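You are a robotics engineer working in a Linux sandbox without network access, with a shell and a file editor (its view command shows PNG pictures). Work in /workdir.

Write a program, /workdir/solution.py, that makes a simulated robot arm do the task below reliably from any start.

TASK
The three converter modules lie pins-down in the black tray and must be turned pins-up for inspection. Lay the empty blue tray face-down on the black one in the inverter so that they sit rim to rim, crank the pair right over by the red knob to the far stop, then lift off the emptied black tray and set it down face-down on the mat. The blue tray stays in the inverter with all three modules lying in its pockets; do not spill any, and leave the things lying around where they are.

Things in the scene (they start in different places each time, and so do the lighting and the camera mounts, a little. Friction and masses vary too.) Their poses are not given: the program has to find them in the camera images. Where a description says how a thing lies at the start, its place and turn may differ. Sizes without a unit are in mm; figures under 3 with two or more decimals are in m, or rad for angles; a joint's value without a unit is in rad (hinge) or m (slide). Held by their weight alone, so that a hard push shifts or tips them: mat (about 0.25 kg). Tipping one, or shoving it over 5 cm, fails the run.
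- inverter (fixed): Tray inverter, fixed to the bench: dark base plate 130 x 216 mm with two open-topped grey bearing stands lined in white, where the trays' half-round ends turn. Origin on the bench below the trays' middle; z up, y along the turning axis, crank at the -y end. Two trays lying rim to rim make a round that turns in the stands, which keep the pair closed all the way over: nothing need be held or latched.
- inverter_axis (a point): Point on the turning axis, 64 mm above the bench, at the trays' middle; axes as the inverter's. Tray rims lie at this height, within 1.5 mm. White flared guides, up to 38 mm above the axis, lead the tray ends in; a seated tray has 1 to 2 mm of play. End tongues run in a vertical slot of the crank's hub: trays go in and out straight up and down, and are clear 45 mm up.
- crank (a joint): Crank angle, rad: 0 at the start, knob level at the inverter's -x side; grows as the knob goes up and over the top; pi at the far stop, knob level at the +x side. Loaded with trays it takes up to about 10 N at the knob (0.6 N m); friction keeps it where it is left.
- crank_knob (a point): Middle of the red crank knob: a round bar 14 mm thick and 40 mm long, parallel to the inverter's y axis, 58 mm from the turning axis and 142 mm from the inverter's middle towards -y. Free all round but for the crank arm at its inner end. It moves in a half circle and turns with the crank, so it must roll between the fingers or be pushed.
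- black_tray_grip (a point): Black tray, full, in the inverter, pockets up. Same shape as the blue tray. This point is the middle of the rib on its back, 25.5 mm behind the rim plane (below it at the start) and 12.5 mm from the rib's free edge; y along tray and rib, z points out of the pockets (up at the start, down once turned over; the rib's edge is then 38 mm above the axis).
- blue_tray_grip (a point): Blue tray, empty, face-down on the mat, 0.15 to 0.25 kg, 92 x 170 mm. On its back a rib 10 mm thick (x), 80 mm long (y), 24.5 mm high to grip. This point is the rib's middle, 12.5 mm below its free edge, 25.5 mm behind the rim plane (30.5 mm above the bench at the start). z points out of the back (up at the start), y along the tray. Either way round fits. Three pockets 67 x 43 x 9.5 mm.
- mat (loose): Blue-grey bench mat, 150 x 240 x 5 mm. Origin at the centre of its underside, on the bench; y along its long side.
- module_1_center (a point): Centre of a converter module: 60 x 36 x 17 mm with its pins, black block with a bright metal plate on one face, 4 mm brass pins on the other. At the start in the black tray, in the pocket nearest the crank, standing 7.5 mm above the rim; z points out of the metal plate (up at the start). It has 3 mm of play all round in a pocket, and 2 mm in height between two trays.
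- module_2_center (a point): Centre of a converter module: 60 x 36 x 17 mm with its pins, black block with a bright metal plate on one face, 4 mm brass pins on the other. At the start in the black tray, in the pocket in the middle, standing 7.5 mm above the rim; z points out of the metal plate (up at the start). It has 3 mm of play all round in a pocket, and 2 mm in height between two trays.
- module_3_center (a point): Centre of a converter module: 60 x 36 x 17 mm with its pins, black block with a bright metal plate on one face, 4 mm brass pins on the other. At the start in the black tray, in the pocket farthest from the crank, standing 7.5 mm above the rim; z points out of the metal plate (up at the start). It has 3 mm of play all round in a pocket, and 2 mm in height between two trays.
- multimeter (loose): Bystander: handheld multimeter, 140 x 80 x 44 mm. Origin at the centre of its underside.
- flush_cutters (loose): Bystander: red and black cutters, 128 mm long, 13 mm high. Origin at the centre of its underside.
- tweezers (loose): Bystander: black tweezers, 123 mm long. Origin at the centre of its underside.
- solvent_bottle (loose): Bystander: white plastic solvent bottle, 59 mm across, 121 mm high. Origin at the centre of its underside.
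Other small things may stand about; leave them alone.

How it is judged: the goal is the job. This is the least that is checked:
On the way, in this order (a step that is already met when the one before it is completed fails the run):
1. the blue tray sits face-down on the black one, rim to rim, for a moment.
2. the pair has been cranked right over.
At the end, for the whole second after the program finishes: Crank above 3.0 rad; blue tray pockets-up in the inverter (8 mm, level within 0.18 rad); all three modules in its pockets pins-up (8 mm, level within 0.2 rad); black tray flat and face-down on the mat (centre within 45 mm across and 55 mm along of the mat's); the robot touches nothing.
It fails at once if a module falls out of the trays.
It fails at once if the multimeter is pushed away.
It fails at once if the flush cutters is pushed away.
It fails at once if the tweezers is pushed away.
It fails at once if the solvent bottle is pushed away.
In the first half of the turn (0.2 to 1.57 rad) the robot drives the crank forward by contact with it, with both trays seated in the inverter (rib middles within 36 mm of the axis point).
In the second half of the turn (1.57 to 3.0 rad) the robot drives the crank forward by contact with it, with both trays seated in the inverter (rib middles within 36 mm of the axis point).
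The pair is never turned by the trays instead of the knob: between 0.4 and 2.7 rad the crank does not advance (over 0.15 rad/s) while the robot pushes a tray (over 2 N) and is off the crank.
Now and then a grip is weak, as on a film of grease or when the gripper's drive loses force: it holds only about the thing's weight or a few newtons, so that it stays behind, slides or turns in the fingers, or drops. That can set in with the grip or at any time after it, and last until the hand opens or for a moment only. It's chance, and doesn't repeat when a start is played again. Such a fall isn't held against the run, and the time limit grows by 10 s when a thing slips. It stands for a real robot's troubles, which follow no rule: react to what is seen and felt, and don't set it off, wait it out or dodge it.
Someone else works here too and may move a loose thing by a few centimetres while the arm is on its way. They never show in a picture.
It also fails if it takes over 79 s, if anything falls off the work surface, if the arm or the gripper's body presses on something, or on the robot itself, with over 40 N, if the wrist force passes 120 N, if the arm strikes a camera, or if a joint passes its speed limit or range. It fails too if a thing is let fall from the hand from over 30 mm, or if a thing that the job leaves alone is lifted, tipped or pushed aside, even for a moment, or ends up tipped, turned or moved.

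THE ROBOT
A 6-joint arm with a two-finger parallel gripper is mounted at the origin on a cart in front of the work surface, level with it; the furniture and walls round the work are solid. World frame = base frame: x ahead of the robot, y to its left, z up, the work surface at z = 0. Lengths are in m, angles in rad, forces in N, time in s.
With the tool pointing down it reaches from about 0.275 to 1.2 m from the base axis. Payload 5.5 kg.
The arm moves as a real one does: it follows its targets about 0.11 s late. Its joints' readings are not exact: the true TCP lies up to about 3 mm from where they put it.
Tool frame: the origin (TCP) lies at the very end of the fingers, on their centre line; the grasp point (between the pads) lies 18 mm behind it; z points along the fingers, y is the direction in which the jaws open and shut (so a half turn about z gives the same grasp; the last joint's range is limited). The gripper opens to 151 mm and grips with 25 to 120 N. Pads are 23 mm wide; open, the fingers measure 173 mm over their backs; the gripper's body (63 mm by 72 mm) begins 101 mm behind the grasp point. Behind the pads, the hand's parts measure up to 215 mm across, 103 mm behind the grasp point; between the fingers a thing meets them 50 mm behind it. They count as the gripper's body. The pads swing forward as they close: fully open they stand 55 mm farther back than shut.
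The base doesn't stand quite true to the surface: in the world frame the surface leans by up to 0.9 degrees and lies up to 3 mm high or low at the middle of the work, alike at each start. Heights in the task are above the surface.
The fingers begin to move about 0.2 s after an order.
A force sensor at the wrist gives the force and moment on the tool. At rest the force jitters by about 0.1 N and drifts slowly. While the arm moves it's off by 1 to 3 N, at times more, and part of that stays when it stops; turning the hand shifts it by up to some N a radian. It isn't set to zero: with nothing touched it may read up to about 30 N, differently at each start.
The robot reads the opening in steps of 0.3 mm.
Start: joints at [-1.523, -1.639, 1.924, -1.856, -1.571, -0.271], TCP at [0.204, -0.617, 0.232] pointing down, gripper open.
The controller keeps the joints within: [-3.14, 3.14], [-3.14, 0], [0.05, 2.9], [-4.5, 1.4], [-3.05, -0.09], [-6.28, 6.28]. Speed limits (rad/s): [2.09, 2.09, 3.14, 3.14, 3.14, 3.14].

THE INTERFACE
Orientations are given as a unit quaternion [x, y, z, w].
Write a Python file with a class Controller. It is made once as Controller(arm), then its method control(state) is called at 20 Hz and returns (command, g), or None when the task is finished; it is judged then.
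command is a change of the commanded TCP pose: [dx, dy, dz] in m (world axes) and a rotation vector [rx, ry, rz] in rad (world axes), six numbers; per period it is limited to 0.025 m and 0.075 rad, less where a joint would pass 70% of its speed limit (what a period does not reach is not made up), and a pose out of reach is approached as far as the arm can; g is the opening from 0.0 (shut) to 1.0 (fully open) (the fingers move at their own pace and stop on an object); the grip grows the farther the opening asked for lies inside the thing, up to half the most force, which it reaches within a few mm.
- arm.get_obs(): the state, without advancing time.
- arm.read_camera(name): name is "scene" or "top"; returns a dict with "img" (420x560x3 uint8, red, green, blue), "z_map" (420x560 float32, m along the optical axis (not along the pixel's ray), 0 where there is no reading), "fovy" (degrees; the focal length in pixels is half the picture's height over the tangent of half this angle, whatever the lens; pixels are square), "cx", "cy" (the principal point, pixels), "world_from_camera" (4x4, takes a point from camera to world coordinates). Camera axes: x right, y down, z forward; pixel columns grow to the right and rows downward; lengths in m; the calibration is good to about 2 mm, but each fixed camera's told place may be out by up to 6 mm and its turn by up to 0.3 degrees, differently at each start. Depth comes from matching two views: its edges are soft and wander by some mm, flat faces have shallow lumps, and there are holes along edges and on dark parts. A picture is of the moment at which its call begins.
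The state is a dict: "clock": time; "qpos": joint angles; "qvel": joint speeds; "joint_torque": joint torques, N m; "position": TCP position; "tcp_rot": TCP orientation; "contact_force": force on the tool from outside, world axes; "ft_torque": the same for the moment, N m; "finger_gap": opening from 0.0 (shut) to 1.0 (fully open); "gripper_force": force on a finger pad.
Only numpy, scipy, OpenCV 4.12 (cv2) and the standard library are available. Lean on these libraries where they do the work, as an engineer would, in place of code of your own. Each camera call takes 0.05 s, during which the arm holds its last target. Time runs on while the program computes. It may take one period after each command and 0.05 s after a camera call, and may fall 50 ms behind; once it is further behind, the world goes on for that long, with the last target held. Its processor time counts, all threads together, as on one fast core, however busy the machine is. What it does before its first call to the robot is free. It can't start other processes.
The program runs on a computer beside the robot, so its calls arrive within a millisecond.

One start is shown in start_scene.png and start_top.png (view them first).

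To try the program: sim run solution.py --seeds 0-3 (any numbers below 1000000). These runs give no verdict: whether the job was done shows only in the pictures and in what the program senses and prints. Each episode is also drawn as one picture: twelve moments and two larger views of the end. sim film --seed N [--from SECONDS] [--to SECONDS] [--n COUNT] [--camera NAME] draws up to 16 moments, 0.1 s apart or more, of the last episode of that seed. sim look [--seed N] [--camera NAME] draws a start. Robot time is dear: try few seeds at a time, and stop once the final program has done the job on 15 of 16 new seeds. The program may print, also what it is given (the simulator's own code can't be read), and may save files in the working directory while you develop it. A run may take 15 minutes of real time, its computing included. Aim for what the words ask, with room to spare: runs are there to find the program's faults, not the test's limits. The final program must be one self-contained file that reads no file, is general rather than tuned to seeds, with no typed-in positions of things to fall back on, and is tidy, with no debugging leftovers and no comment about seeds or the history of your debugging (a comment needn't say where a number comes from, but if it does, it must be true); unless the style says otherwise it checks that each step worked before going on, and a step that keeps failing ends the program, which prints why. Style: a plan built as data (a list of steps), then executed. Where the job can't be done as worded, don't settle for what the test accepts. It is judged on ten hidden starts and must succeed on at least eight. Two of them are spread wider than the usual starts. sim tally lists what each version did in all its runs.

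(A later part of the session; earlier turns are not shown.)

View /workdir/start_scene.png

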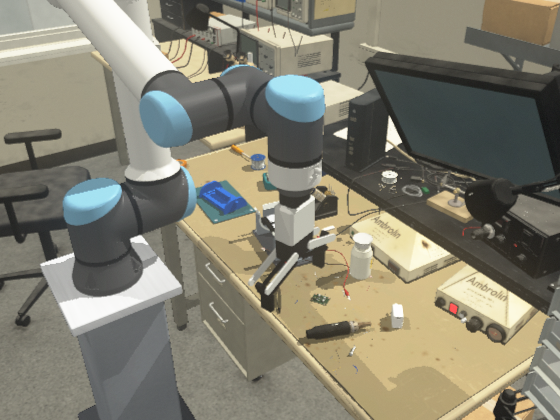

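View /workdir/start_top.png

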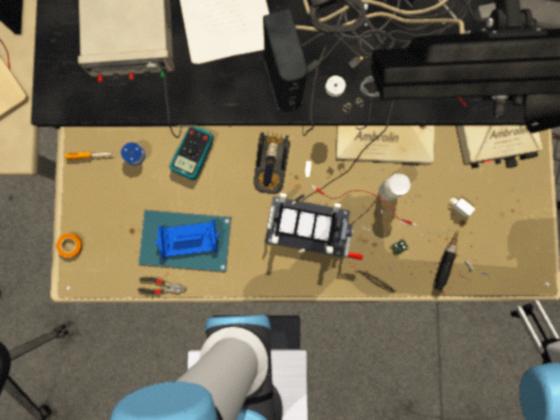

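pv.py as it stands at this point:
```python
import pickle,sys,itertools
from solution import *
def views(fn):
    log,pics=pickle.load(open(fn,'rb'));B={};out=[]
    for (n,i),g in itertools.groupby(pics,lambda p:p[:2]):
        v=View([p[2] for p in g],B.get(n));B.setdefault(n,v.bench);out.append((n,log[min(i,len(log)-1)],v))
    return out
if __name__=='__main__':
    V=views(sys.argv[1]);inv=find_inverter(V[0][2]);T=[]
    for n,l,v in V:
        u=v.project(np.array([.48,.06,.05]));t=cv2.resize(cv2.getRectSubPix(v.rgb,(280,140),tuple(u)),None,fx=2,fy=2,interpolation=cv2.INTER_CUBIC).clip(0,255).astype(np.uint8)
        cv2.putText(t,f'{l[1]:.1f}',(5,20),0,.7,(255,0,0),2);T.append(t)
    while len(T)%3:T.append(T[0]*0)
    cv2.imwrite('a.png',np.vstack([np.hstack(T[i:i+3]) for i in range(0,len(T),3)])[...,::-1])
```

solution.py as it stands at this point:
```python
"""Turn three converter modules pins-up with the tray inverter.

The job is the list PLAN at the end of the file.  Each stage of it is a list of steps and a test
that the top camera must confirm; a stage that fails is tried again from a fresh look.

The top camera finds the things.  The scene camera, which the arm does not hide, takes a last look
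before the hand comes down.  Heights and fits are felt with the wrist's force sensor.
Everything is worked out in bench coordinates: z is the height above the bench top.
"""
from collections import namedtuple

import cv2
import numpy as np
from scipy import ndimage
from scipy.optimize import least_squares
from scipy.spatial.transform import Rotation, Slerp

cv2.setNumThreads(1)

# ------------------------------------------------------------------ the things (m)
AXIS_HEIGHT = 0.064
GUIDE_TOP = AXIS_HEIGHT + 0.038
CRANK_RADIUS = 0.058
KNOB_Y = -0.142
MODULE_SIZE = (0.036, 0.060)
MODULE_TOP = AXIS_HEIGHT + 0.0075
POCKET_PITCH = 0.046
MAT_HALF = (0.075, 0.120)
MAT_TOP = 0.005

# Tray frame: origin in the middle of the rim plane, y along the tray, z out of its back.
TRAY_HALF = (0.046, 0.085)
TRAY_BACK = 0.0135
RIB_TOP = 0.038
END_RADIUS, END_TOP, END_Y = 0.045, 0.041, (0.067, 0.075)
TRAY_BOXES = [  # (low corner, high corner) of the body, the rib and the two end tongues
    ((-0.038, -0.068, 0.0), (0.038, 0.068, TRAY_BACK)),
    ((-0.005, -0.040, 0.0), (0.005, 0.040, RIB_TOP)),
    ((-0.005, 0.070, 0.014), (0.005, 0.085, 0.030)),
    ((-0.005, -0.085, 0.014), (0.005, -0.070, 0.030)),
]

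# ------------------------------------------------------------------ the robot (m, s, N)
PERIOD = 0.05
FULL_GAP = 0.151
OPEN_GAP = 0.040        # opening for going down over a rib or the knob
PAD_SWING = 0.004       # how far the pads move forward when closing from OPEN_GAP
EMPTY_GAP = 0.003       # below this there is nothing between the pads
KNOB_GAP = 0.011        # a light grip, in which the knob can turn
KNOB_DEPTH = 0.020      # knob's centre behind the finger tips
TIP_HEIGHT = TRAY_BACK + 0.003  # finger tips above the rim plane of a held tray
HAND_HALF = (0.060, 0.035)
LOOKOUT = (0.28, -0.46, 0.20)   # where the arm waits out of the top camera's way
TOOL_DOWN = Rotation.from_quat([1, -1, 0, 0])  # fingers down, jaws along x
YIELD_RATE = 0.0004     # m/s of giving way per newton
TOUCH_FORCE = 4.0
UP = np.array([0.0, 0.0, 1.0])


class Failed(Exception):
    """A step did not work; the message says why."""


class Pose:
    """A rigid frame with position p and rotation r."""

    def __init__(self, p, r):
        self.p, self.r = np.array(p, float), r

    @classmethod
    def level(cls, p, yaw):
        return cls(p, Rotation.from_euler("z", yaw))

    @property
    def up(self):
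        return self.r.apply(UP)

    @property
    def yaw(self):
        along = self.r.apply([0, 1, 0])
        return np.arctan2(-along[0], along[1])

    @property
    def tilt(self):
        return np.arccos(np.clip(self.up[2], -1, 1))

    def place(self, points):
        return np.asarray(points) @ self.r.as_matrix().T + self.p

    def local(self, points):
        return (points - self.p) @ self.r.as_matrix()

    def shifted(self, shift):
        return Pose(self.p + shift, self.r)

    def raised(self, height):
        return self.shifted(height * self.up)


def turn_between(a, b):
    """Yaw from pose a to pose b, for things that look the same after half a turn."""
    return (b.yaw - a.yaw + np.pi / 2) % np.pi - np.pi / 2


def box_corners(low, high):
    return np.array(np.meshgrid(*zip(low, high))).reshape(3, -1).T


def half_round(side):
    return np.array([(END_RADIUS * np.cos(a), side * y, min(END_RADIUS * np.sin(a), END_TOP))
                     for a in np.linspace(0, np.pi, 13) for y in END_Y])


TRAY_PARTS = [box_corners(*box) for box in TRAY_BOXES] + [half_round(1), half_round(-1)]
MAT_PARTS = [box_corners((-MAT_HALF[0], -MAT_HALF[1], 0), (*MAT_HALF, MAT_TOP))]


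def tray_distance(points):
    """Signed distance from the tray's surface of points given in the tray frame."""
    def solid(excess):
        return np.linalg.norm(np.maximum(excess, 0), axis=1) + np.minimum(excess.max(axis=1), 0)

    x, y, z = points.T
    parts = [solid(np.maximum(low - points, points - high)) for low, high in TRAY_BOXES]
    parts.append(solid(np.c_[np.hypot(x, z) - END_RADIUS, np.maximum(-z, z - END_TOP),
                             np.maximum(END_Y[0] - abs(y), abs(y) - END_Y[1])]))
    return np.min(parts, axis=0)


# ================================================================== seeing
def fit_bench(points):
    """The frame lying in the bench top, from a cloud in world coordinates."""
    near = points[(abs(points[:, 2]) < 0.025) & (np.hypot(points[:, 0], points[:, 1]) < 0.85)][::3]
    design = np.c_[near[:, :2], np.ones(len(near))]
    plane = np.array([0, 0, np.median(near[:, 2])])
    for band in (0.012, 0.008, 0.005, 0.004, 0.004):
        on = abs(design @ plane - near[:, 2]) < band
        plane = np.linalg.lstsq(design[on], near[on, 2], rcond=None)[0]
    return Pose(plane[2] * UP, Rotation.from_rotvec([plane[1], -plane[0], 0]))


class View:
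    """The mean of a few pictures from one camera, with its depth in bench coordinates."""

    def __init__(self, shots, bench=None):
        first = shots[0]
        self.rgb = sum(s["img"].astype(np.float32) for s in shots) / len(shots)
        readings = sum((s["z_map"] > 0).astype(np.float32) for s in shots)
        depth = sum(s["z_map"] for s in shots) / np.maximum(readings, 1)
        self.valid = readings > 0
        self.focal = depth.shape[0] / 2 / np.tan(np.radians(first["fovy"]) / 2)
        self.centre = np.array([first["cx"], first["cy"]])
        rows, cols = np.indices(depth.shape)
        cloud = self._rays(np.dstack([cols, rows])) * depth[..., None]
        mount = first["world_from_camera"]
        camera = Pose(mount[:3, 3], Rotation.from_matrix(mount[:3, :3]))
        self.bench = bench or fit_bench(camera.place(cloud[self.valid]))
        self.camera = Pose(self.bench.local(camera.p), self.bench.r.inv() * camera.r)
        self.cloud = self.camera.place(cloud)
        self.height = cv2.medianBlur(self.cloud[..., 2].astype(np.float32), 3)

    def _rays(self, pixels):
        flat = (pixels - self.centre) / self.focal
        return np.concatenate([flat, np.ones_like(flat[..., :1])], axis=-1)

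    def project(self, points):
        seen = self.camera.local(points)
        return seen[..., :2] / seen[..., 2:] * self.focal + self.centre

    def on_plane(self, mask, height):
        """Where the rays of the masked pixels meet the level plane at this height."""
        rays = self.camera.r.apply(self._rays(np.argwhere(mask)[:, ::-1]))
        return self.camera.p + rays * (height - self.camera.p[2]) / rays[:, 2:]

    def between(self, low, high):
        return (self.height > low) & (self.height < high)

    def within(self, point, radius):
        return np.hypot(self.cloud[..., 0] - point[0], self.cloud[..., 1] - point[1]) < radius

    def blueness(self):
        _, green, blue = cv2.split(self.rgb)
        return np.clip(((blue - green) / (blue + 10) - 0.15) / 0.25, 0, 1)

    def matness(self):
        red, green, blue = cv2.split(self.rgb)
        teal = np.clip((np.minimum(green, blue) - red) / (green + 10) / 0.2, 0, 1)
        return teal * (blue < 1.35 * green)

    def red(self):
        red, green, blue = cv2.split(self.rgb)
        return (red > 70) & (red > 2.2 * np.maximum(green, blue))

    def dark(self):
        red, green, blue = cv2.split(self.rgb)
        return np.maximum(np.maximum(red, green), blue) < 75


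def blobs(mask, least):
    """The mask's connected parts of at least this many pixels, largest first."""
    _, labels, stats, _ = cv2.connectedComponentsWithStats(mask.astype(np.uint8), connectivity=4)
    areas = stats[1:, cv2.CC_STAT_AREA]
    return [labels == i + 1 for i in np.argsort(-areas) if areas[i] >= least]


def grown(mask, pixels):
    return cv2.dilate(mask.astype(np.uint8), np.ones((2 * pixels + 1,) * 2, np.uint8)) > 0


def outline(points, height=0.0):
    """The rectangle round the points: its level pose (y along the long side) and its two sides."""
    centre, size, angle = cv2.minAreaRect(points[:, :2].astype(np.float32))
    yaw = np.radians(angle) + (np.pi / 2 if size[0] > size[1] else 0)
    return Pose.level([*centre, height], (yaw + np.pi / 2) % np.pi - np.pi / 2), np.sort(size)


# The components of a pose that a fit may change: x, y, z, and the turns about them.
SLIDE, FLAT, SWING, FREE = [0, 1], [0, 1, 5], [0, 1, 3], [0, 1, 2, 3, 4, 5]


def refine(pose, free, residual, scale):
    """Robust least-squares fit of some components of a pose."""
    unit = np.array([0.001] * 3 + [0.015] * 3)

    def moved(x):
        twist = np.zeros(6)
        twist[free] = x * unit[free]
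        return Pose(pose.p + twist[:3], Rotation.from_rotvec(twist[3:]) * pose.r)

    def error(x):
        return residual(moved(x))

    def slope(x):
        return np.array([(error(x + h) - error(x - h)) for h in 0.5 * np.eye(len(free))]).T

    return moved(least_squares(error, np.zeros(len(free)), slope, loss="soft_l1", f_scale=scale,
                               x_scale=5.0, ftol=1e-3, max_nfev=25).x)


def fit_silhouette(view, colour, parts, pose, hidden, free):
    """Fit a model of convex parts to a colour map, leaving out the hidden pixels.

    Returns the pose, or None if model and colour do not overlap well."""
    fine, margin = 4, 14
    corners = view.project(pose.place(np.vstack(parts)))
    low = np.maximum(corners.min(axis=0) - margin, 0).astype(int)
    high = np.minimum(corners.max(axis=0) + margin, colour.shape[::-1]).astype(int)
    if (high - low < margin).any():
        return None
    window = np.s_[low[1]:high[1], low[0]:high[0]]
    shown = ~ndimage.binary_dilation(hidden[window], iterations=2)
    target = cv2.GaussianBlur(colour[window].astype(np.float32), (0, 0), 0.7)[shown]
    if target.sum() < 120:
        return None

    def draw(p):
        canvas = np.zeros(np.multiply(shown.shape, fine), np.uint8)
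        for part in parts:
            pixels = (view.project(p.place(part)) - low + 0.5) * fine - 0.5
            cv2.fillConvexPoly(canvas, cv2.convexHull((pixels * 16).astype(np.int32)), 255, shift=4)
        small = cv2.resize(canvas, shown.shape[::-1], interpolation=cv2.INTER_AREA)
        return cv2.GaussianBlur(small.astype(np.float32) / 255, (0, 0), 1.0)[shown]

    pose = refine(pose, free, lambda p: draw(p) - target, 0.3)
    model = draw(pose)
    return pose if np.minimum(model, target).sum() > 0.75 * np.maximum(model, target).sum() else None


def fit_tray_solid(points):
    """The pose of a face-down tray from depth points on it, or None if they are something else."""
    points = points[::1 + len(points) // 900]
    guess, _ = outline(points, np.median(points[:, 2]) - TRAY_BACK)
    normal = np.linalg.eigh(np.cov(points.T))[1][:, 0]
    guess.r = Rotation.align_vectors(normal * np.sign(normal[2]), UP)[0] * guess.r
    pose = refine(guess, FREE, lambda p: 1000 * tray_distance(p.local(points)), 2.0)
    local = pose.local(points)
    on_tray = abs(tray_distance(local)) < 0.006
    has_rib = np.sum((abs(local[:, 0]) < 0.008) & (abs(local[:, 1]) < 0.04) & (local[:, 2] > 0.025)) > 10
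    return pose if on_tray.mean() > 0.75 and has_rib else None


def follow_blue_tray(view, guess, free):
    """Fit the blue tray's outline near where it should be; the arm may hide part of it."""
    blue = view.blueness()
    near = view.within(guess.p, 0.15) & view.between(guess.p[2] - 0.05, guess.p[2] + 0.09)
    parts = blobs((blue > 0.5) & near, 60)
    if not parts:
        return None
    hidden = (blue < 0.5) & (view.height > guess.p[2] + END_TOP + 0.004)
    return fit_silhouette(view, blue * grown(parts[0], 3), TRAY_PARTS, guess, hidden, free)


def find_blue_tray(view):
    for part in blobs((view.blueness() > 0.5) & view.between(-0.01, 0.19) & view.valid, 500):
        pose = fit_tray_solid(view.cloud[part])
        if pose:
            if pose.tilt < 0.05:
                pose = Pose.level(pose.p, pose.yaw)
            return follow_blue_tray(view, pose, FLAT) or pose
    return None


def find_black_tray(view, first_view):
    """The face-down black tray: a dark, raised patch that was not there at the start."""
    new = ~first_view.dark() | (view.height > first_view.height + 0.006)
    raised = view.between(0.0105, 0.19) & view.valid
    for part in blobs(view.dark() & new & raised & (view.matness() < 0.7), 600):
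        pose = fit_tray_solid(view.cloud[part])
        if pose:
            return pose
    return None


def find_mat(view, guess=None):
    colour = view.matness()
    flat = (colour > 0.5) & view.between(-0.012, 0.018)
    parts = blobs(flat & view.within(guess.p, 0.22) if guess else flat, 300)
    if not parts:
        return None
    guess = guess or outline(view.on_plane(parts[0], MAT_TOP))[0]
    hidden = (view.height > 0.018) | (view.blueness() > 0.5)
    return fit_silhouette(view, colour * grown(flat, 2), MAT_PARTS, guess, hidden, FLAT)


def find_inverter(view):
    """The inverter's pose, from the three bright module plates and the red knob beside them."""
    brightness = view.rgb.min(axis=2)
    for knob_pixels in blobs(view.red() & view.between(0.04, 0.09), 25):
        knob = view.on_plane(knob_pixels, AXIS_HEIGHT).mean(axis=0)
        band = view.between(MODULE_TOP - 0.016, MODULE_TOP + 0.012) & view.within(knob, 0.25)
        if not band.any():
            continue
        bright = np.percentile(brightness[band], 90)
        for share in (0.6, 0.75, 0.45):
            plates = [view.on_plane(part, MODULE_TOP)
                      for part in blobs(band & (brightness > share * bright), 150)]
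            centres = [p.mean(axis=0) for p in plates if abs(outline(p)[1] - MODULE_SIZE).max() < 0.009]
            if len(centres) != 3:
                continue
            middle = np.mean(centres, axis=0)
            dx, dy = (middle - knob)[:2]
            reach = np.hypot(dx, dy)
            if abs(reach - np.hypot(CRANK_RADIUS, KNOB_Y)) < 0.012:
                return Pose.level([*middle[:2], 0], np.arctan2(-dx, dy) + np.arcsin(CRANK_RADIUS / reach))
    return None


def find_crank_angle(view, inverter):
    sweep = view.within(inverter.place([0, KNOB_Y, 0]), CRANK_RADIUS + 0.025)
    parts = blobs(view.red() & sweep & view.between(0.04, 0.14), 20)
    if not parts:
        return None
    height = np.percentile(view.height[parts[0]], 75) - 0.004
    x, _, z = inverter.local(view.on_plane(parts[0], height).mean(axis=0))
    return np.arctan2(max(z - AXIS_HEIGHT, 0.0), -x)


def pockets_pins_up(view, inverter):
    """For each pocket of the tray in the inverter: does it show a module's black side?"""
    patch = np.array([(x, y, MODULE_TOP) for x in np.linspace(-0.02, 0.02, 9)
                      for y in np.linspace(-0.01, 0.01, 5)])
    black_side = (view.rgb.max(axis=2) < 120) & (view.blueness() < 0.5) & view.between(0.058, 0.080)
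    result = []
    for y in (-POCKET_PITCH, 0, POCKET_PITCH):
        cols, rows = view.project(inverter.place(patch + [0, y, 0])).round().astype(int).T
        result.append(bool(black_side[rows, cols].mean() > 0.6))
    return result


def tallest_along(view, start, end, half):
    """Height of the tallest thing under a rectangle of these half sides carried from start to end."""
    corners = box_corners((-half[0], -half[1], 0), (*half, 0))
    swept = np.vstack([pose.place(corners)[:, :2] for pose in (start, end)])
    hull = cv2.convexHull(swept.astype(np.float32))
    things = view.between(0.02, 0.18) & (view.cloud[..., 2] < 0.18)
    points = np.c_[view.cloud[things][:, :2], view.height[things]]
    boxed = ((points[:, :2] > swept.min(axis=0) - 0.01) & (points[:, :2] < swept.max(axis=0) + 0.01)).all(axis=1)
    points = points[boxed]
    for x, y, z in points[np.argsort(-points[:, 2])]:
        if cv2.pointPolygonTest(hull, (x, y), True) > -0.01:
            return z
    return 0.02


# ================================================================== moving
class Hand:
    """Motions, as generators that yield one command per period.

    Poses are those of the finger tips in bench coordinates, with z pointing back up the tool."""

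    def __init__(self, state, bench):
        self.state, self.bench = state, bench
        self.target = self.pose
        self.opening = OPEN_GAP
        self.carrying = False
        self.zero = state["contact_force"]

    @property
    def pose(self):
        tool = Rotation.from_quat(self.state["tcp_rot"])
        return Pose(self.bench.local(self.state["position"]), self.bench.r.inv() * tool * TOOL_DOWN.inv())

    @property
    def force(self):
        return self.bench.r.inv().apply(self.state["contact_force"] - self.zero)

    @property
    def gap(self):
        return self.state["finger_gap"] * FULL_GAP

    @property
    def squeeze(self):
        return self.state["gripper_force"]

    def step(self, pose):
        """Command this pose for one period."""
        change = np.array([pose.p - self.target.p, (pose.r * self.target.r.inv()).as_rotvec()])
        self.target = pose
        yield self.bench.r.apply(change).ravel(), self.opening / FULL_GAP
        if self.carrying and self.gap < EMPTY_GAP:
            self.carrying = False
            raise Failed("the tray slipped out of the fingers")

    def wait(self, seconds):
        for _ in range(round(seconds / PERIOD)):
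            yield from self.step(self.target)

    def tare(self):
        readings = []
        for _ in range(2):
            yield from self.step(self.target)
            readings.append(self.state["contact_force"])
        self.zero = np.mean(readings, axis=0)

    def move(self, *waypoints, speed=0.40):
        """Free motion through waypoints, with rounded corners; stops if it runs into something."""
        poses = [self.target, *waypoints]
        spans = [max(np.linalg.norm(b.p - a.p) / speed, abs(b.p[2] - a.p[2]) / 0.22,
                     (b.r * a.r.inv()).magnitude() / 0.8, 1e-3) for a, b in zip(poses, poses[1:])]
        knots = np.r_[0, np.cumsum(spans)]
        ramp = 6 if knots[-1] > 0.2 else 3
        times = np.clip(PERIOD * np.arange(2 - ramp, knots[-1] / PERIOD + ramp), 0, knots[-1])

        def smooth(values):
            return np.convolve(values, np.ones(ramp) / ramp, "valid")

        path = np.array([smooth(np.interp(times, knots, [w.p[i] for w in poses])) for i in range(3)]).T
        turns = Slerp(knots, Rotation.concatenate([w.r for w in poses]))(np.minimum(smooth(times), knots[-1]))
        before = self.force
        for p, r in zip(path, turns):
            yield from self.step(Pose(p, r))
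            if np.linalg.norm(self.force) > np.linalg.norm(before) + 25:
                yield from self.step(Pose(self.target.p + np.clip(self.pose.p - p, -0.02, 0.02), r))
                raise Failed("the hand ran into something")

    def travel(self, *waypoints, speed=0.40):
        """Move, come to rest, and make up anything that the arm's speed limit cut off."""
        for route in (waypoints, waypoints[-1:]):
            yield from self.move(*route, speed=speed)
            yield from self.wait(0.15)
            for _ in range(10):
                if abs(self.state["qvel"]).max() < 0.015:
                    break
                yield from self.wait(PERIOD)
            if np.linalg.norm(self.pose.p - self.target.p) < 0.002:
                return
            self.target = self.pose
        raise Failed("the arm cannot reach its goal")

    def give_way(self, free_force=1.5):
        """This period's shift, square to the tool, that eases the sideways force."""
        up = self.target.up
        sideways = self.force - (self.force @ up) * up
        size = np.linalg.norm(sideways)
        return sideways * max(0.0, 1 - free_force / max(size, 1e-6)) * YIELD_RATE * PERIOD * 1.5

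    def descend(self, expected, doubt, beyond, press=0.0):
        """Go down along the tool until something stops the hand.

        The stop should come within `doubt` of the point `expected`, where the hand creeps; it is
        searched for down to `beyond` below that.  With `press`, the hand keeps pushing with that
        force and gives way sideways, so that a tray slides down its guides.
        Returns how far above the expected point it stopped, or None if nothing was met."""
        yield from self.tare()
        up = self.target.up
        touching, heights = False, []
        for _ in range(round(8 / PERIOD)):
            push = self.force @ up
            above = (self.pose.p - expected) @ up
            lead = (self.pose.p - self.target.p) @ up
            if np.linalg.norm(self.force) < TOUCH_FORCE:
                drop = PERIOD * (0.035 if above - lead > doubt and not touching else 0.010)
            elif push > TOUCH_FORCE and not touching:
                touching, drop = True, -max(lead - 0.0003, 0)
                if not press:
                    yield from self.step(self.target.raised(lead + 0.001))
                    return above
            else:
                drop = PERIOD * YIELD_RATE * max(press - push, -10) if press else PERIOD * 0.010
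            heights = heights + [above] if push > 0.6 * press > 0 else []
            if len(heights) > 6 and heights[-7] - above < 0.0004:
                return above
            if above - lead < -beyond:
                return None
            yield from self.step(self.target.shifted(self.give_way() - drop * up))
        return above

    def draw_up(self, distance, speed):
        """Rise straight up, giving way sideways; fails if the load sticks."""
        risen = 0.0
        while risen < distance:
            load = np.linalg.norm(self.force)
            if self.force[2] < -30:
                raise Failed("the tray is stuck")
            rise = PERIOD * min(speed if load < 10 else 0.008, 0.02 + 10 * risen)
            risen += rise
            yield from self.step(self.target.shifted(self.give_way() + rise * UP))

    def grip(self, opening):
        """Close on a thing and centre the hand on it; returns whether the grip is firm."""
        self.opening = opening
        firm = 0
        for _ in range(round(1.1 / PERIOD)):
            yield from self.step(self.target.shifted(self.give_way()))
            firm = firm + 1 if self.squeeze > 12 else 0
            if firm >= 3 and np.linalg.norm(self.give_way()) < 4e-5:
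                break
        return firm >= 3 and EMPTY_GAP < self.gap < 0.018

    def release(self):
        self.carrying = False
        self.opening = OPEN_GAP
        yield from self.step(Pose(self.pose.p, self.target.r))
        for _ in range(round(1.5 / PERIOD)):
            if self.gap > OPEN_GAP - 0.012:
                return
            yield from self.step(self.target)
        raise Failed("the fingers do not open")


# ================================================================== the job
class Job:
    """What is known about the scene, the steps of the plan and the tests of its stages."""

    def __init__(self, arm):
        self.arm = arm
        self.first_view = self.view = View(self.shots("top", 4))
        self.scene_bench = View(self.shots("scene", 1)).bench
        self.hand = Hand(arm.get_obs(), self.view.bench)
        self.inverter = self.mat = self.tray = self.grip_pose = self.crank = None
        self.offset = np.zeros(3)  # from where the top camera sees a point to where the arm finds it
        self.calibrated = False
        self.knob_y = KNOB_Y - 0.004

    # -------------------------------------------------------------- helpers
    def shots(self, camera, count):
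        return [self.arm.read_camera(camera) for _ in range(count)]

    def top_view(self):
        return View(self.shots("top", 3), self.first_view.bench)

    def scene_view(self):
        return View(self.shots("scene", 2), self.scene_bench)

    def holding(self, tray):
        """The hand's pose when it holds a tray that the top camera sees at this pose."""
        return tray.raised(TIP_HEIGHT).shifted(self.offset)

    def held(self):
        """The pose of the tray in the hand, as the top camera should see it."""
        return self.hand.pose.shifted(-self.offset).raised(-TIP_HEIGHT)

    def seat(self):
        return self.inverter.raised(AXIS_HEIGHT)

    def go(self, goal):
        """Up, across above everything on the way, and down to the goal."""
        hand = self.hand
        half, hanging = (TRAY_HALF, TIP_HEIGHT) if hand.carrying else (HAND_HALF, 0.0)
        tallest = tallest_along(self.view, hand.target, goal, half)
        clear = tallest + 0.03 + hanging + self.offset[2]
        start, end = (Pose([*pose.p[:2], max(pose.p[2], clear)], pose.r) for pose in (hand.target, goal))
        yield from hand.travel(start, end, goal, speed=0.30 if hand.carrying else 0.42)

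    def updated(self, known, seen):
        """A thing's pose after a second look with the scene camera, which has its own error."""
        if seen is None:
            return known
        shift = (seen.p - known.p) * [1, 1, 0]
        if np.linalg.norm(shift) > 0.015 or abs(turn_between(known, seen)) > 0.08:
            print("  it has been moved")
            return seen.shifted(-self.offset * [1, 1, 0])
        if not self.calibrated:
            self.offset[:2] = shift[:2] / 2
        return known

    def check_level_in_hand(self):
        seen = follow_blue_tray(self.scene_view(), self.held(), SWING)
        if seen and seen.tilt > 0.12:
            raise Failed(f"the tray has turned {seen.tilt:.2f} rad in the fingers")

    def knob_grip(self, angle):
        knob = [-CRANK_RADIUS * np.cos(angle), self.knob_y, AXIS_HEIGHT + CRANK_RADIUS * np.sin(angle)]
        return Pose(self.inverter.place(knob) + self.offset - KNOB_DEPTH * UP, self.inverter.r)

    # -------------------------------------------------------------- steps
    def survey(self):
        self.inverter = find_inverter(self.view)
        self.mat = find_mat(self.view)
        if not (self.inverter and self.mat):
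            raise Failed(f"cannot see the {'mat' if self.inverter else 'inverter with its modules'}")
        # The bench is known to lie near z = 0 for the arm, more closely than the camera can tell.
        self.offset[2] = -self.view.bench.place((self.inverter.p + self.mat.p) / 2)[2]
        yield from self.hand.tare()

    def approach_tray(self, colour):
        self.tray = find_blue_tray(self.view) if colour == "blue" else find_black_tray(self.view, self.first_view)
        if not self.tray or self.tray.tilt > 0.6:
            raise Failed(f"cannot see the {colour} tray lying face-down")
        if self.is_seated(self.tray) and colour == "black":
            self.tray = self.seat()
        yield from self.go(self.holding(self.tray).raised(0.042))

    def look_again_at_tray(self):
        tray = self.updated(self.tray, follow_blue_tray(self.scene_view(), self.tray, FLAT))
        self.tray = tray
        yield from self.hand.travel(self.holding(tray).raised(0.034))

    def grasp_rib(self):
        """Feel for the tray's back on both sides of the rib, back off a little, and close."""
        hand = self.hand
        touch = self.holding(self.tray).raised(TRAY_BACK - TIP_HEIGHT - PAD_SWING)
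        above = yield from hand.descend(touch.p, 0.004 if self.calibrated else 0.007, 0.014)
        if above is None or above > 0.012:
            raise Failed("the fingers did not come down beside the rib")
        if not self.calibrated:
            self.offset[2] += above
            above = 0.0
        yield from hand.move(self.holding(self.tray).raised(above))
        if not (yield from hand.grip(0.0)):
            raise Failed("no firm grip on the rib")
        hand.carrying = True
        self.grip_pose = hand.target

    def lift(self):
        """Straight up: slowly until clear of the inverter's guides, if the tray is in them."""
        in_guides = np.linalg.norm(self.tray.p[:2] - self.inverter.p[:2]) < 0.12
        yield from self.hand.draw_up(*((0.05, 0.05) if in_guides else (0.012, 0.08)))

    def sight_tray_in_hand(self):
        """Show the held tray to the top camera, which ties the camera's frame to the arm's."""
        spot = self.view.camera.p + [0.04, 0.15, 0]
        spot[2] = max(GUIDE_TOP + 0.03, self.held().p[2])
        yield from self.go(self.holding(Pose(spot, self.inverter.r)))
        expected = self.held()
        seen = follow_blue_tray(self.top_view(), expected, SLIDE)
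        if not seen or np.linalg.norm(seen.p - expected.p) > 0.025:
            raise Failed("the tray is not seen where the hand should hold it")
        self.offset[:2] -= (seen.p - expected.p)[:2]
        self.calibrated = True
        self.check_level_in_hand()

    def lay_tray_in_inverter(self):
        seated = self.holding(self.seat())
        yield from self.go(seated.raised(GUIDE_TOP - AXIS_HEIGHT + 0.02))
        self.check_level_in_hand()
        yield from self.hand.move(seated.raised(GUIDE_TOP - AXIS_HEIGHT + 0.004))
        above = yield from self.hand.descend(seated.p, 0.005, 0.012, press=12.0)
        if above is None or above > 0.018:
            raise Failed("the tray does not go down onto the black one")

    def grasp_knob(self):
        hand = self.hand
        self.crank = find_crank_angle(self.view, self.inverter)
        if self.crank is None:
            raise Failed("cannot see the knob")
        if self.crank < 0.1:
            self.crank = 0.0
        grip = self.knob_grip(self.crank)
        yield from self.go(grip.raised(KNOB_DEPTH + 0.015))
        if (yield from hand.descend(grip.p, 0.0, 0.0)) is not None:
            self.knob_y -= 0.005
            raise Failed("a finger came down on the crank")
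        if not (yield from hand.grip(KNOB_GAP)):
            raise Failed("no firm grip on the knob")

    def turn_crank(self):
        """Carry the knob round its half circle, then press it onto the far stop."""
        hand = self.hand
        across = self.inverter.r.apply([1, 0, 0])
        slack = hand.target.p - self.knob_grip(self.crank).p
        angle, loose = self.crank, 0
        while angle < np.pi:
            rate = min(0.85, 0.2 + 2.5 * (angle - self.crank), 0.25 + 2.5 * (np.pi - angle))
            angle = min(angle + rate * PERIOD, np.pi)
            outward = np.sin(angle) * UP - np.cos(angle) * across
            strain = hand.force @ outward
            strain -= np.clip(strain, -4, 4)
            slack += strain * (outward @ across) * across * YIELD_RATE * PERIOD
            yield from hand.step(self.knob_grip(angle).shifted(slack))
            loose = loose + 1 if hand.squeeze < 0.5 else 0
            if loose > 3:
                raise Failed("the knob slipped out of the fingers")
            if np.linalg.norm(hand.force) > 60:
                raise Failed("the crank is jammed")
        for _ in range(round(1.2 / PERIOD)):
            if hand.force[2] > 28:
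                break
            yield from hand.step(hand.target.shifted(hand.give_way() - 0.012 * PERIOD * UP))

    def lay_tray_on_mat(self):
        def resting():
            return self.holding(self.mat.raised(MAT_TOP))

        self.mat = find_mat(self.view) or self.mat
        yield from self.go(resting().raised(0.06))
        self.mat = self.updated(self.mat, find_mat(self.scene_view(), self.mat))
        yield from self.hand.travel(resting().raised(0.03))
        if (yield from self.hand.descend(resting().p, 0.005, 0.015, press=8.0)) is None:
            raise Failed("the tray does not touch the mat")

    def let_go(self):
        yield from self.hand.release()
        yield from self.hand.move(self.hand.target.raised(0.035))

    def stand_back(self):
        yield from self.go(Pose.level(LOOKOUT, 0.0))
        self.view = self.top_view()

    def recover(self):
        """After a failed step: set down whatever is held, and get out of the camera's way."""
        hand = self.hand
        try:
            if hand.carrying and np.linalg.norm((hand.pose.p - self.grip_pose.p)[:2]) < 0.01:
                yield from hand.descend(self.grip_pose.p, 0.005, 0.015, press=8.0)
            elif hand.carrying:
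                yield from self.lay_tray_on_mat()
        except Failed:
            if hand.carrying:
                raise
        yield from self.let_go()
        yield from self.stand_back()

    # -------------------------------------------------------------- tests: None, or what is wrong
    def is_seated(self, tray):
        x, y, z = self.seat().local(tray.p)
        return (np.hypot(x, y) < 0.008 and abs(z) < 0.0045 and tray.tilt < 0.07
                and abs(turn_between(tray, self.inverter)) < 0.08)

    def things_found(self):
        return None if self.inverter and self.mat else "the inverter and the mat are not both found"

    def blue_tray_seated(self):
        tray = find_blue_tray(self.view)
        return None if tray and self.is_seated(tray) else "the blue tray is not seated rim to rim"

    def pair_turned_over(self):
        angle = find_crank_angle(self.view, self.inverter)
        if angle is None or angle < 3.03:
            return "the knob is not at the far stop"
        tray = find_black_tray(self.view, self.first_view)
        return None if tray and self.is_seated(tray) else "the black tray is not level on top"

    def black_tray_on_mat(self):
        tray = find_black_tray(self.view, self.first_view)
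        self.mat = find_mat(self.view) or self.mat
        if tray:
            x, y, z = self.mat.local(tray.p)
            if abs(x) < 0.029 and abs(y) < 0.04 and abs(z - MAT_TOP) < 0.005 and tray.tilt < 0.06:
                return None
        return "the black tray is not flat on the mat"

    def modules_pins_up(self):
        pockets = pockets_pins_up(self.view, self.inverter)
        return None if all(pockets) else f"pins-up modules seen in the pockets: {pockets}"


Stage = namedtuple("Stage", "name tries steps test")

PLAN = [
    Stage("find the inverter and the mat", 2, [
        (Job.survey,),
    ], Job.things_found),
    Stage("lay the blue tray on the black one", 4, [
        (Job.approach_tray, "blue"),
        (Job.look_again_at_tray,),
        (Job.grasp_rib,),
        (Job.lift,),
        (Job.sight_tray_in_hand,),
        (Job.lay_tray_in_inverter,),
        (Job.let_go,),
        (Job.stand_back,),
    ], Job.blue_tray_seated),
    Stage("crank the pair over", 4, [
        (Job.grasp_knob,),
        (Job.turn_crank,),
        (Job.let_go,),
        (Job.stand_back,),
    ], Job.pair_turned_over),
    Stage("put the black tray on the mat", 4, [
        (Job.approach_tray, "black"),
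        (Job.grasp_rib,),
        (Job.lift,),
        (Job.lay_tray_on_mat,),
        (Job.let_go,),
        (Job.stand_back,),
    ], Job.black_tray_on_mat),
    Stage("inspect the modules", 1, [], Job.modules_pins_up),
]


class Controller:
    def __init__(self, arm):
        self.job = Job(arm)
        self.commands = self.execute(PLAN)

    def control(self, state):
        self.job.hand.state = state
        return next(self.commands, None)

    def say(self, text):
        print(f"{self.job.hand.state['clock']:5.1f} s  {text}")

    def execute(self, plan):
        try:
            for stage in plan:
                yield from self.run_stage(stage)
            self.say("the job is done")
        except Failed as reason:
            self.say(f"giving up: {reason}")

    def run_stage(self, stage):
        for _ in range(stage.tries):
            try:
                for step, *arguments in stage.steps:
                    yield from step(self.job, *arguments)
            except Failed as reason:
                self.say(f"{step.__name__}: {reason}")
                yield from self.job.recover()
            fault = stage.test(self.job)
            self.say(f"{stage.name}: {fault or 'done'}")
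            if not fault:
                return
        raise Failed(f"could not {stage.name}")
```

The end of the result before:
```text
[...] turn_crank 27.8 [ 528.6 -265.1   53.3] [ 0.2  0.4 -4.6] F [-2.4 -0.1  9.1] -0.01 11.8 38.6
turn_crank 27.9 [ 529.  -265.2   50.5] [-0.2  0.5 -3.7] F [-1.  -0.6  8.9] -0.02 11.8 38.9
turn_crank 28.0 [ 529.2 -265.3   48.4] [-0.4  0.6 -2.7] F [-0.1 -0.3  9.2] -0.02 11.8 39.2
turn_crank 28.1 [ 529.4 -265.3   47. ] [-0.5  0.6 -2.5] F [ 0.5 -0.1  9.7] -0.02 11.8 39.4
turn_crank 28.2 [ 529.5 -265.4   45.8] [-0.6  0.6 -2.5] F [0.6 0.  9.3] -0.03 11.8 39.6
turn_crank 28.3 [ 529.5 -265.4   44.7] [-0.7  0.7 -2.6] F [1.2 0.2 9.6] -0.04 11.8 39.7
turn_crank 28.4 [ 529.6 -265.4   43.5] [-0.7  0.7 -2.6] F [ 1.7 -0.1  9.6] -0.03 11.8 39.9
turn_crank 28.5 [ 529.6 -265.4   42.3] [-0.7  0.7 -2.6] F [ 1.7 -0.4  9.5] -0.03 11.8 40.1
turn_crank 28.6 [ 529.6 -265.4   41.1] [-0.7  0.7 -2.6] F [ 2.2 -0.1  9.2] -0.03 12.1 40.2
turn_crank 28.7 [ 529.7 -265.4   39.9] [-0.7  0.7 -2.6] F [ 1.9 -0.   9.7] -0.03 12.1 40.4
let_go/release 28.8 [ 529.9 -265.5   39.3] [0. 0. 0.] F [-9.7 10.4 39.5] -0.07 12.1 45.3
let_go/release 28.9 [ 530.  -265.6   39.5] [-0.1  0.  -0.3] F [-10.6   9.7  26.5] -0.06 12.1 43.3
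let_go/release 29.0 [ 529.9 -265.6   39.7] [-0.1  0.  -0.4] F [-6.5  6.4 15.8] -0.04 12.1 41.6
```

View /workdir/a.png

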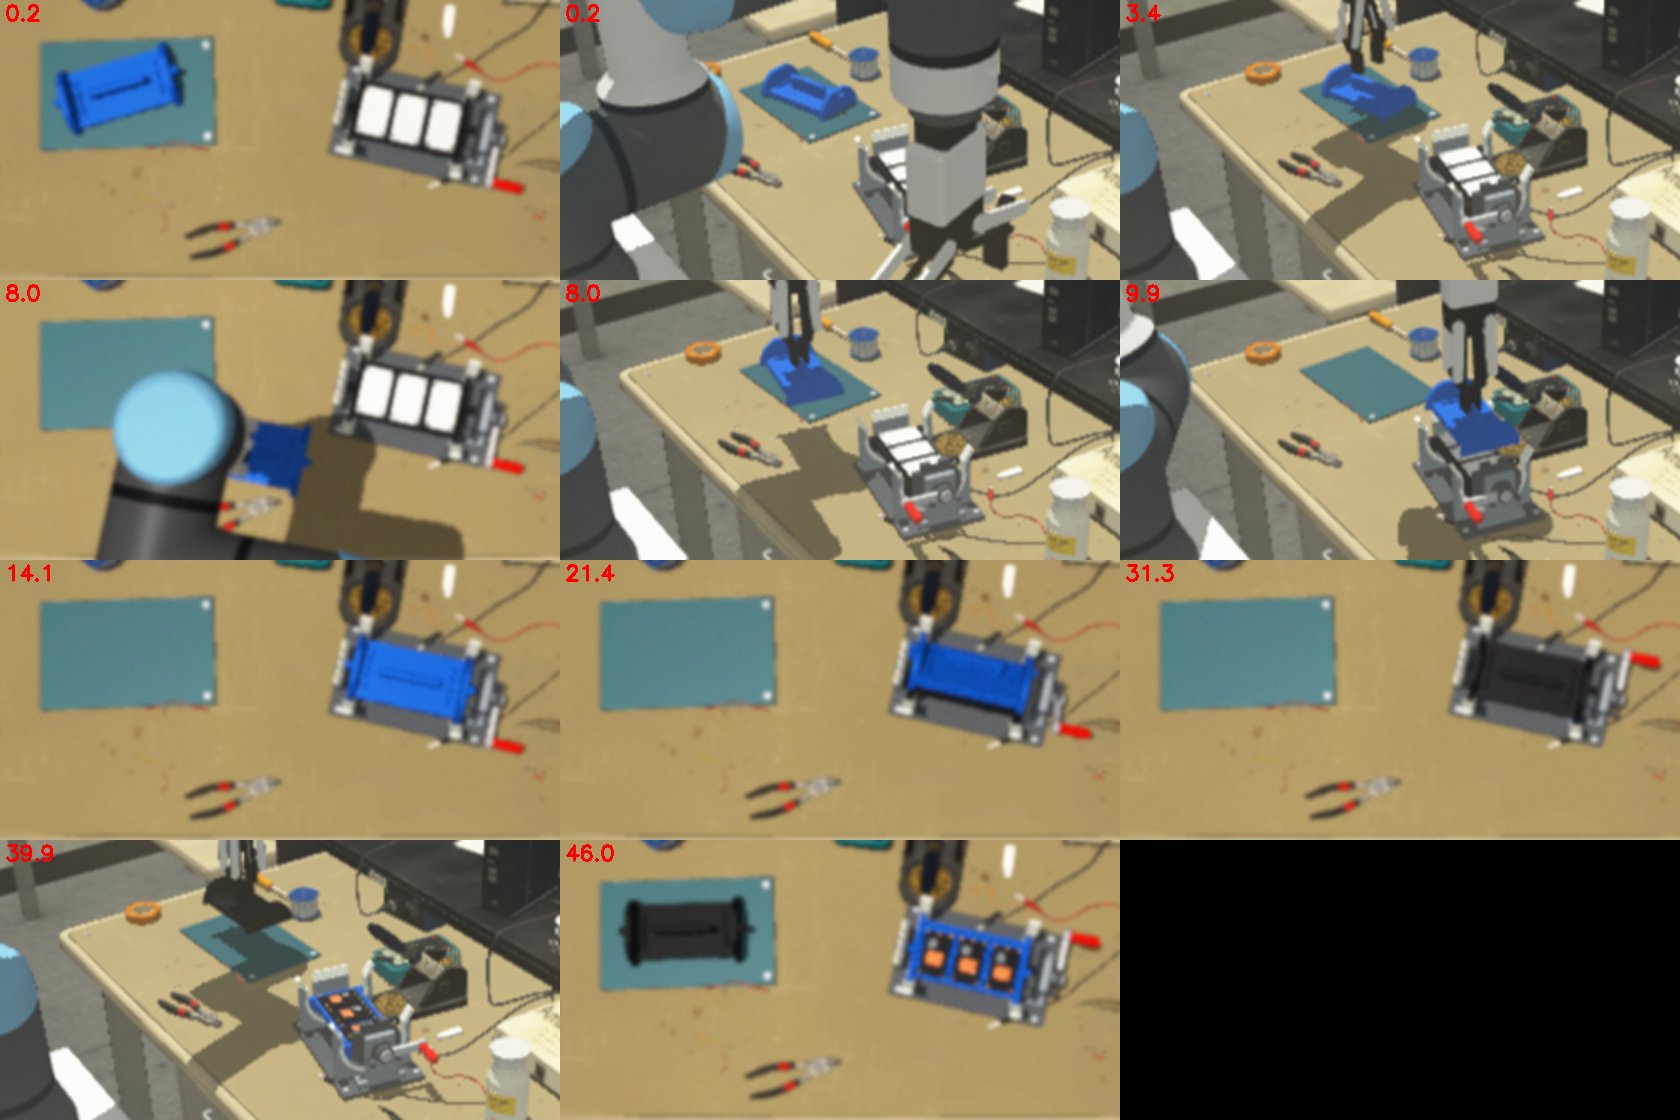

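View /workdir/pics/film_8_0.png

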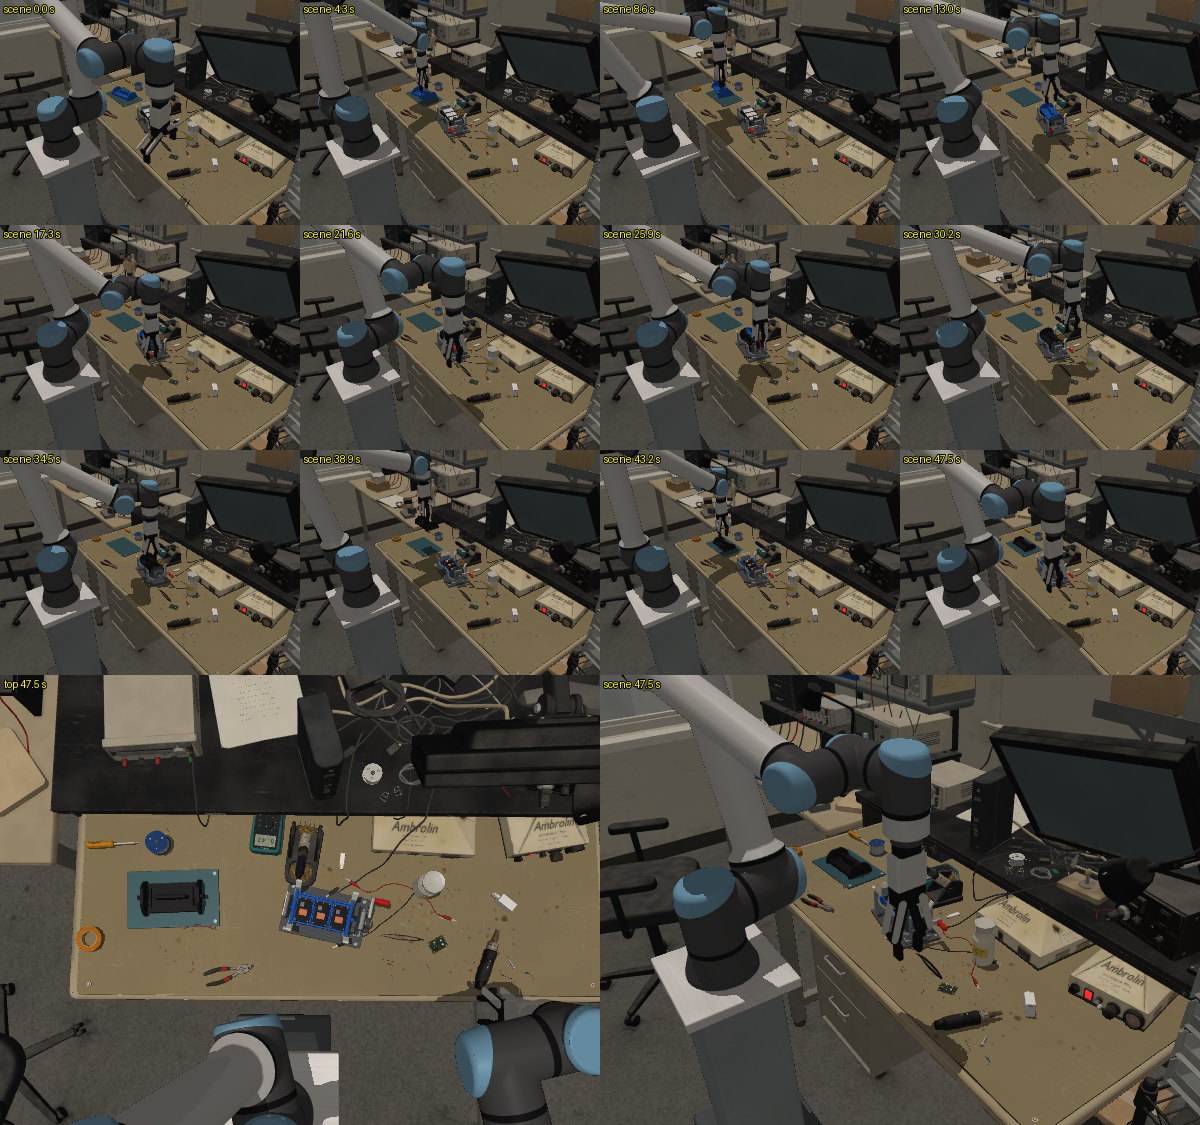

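```bash
cd /workdir; cat > ed.py <<'E'
def ed(*pairs):
    s=open('solution.py').read()
    for a,b in pairs:
        assert s.count(a)==1,(s.count(a),a)
        s=s.replace(a,b)
    open('solution.py','w').write(s)
    open('dbg.py','w').write(s+open('tail.txt').read())
E
cat > e1.py <<'E'
from ed import ed
ed(("KNOB_Y = -0.142\n","KNOB_Y = -0.142\nKNOB_RADIUS = 0.007\n"),
("EMPTY_GAP = 0.003 ","EMPTY_GAP = 0.002 "),
("KNOB_DEPTH = 0.020","KNOB_DEPTH = 0.022"),
("HAND_HALF = (0.060, 0.035)\n","SLIDE_RANGE = 0.020     # how much lower a tray can hang if it has slid in the fingers\nHAND_HALF = (0.060, 0.035)\nEMPTY_HAND_HEIGHT = 0.14  # least height at which the empty hand crosses the bench\n"),
('''does it show a module's black side?"""''','''is there a module in it, bright plate down?"""'''),
("black_side = (view.rgb.max(axis=2) < 120) & (view.blueness() < 0.5) & view.between(0.058, 0.080)",
 "pin_side = (view.rgb.min(axis=2) < 120) & (view.blueness() < 0.5) & view.between(0.058, 0.080)"),
("black_side[rows, cols]","pin_side[rows, cols]"),
("""    guess = guess or outline(view.on_plane(parts[0], MAT_TOP))[0]
""","""    if not guess:
        flat = np.any(parts, axis=0) & view.within(np.median(view.cloud[parts[0]], axis=0), 0.25)
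        guess = outline(view.on_plane(flat, MAT_TOP))[0]
"""),
("if len(heights) > 6 and heights[-7] - above < 0.0004:","if len(heights) > 8 and heights[-9] - above < 0.0003:"),
("""        clear = tallest + 0.03 + hanging + self.offset[2]
""","""        clear = max(tallest + 0.03 + hanging + self.offset[2], 0.0 if hand.carrying else EMPTY_HAND_HEIGHT)
"""),
("""        tray = self.updated(self.tray, follow_blue_tray(self.scene_view(), self.tray, FLAT))
        self.tray = tray
        yield from self.hand.travel(self.holding(tray).raised(0.034))""",
"""        self.tray = self.updated(self.tray, follow_blue_tray(self.scene_view(), self.tray, FLAT))
        yield from self.hand.travel(self.holding(self.tray).raised(0.034))"""),
("""        if above is None or above > 0.012:
            raise Failed("the fingers did not come down beside the rib")
        if not self.calibrated:
            self.offset[2] += above
            above = 0.0
""","""        if above is None or abs(above) > 0.010:
            raise Failed("the fingers did not come down beside the rib")
"""),
("""        hand.carrying = True
""","""        if not self.calibrated:
            self.offset[2] += above
        hand.carrying = True
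"""),
("""        yield from self.hand.move(seated.raised(GUIDE_TOP - AXIS_HEIGHT + 0.004))
        above = yield from self.hand.descend(seated.p, 0.005, 0.012, press=12.0)
        if above is None or above > 0.018:""","""        above = yield from self.hand.descend(seated.p, SLIDE_RANGE, 0.012, press=12.0)
        if above is None or above > SLIDE_RANGE:"""),
("GUIDE_TOP - AXIS_HEIGHT + 0.02)","GUIDE_TOP - AXIS_HEIGHT + SLIDE_RANGE)"),
("""        across = self.inverter.r.apply([1, 0, 0])
        slack = hand.target.p - self.knob_grip(self.crank).p
""","""        across = self.inverter.r.apply([1, 0, 0])
        start = hand.target.p - self.knob_grip(self.crank).p - knob_roll(self.crank) * UP
        slack = np.zeros(3)
"""),
("""            strain -= np.clip(strain, -4, 4)
            slack += strain * (outward @ across) * across * YIELD_RATE * PERIOD
            yield from hand.step(self.knob_grip(angle).shifted(slack))
""","""            strain -= np.clip(strain, -10, 10)
            slack = np.clip(slack + strain * outward * YIELD_RATE * PERIOD, -0.004, 0.004)
            yield from hand.step(self.knob_grip(angle).shifted(start + knob_roll(angle) * UP + slack))
"""),
("""        for _ in range(round(1.2 / PERIOD)):
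            if hand.force[2] > 28:
                break
            yield from hand.step(hand.target.shifted(hand.give_way() - 0.012 * PERIOD * UP))
""","""        stop_force = min(hand.force[2], 18) + 9
        for _ in range(round(2.0 / PERIOD)):
            if hand.force[2] > stop_force:
                break
            yield from hand.step(hand.target.shifted(hand.give_way() - 0.008 * PERIOD * UP))
"""),
("""class Job:
""",'''def knob_roll(angle):
    """How far the knob has rolled down the pads, on the outer one, at this crank angle.

    Over the top of the turn it is simply pushed, and is left to skid."""
    return KNOB_RADIUS * min(angle, 1.2, np.pi - angle)


class Job:
'''),
("""        yield from self.hand.travel(resting().raised(0.03))
        if (yield from self.hand.descend(resting().p, 0.005, 0.015, press=8.0)) is None:""",
"""        yield from self.hand.travel(resting().raised(0.04))
        if (yield from self.hand.descend(resting().p, SLIDE_RANGE, 0.015, press=8.0)) is None:"""),
("hand.descend(self.grip_pose.p, 0.005,","hand.descend(self.grip_pose.p, SLIDE_RANGE,"),
)
E
python3 e1.py; cat > t5.py <<'E'
from pv import *
np.set_printoptions(precision=1,suppress=True,linewidth=200)
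V=views(sys.argv[1]);inv=find_inverter(V[0][2]);b=find_blue_tray(V[0][2]);m=find_mat(V[0][2])
print(pockets_pins_up(V[-1][2],inv),pockets_pins_up(V[0][2],inv))
sc=[v for n,l,v in V if n=='scene']
for name,f,p in(('tray',lambda g:follow_blue_tray(sc[1],g,FLAT),b),('mat',lambda g:find_mat(sc[-1],g),m)):
  for d in(.03,.05):
    o=[]
    for a in np.arange(8)*np.pi/4:
        r=f(Pose.level(p.p+[d*np.cos(a),d*np.sin(a),0],p.yaw+.25*(-1)**int(a*7)));o.append(r and (round(1e3*np.linalg.norm(r.p-p.p)),round(float(r.yaw-p.yaw),2)))
    print(name,d,o)
for n,l,v in V:
    if n=='top':
        for t in(find_blue_tray(v),find_black_tray(v,V[0][2])): print(round(l[1],1),t and (inv.local(t.p)*1e3,round(t.tilt,3),round(t.yaw-inv.yaw,3)),end=' ')
        print(find_crank_angle(v,inv))
E
OMP_NUM_THREADS=1 python3 t5.py d/r_506_110.pkl
```

```text
[True, True, True] [False, False, False]
tray 0.03 [(3, -0.03), (3, -0.04), (4, -0.02), (3, -0.03), (3, -0.03), (3, -0.04), (3, -0.04), (3, -0.03)]
tray 0.05 [(3, -0.03), (4, -0.03), (4, -0.04), (4, -0.02), (3, -0.03), (3, -0.04), (3, -0.03), (3, -0.02)]
mat 0.03 [(7, -0.01), (7, -0.01), (7, -0.0), (7, -0.01), (7, -0.02), (8, 0.0), (7, -0.02), (6, -0.01)]
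mat 0.05 [(7, -0.01), (8, -0.0), (7, -0.01), (7, -0.0), (5, -0.01), (8, -0.02), (7, -0.01), (6, -0.01)]
0.2 (array([-36.6, 394.1,   5. ]), np.float64(0.0), np.float64(0.494)) 0.2 None 0.008598008087223821
8.0 (array([-105.7,  141.6,  120.8]), np.float64(0.503), np.float64(1.591)) 8.0 None 0.018286473015984742
14.1 (array([-0.1, -0.6, 62.8]), np.float64(0.0), np.float64(0.002)) 14.1 None 0.014986444845922
21.4 (array([-0.1, -0.1, 63.4]), np.float64(0.742), np.float64(-0.015)) 21.4 None 0.8079399802869883
31.3 None 31.3 (array([ 0.5, -0.6, 62.6]), np.float64(0.042), np.float64(-0.039)) 3.1292136156608863
46.0 None 46.0 (array([-37.7, 386.9,   4.8]), np.float64(0.015), np.float64(0.248)) 3.1351249637601994
```

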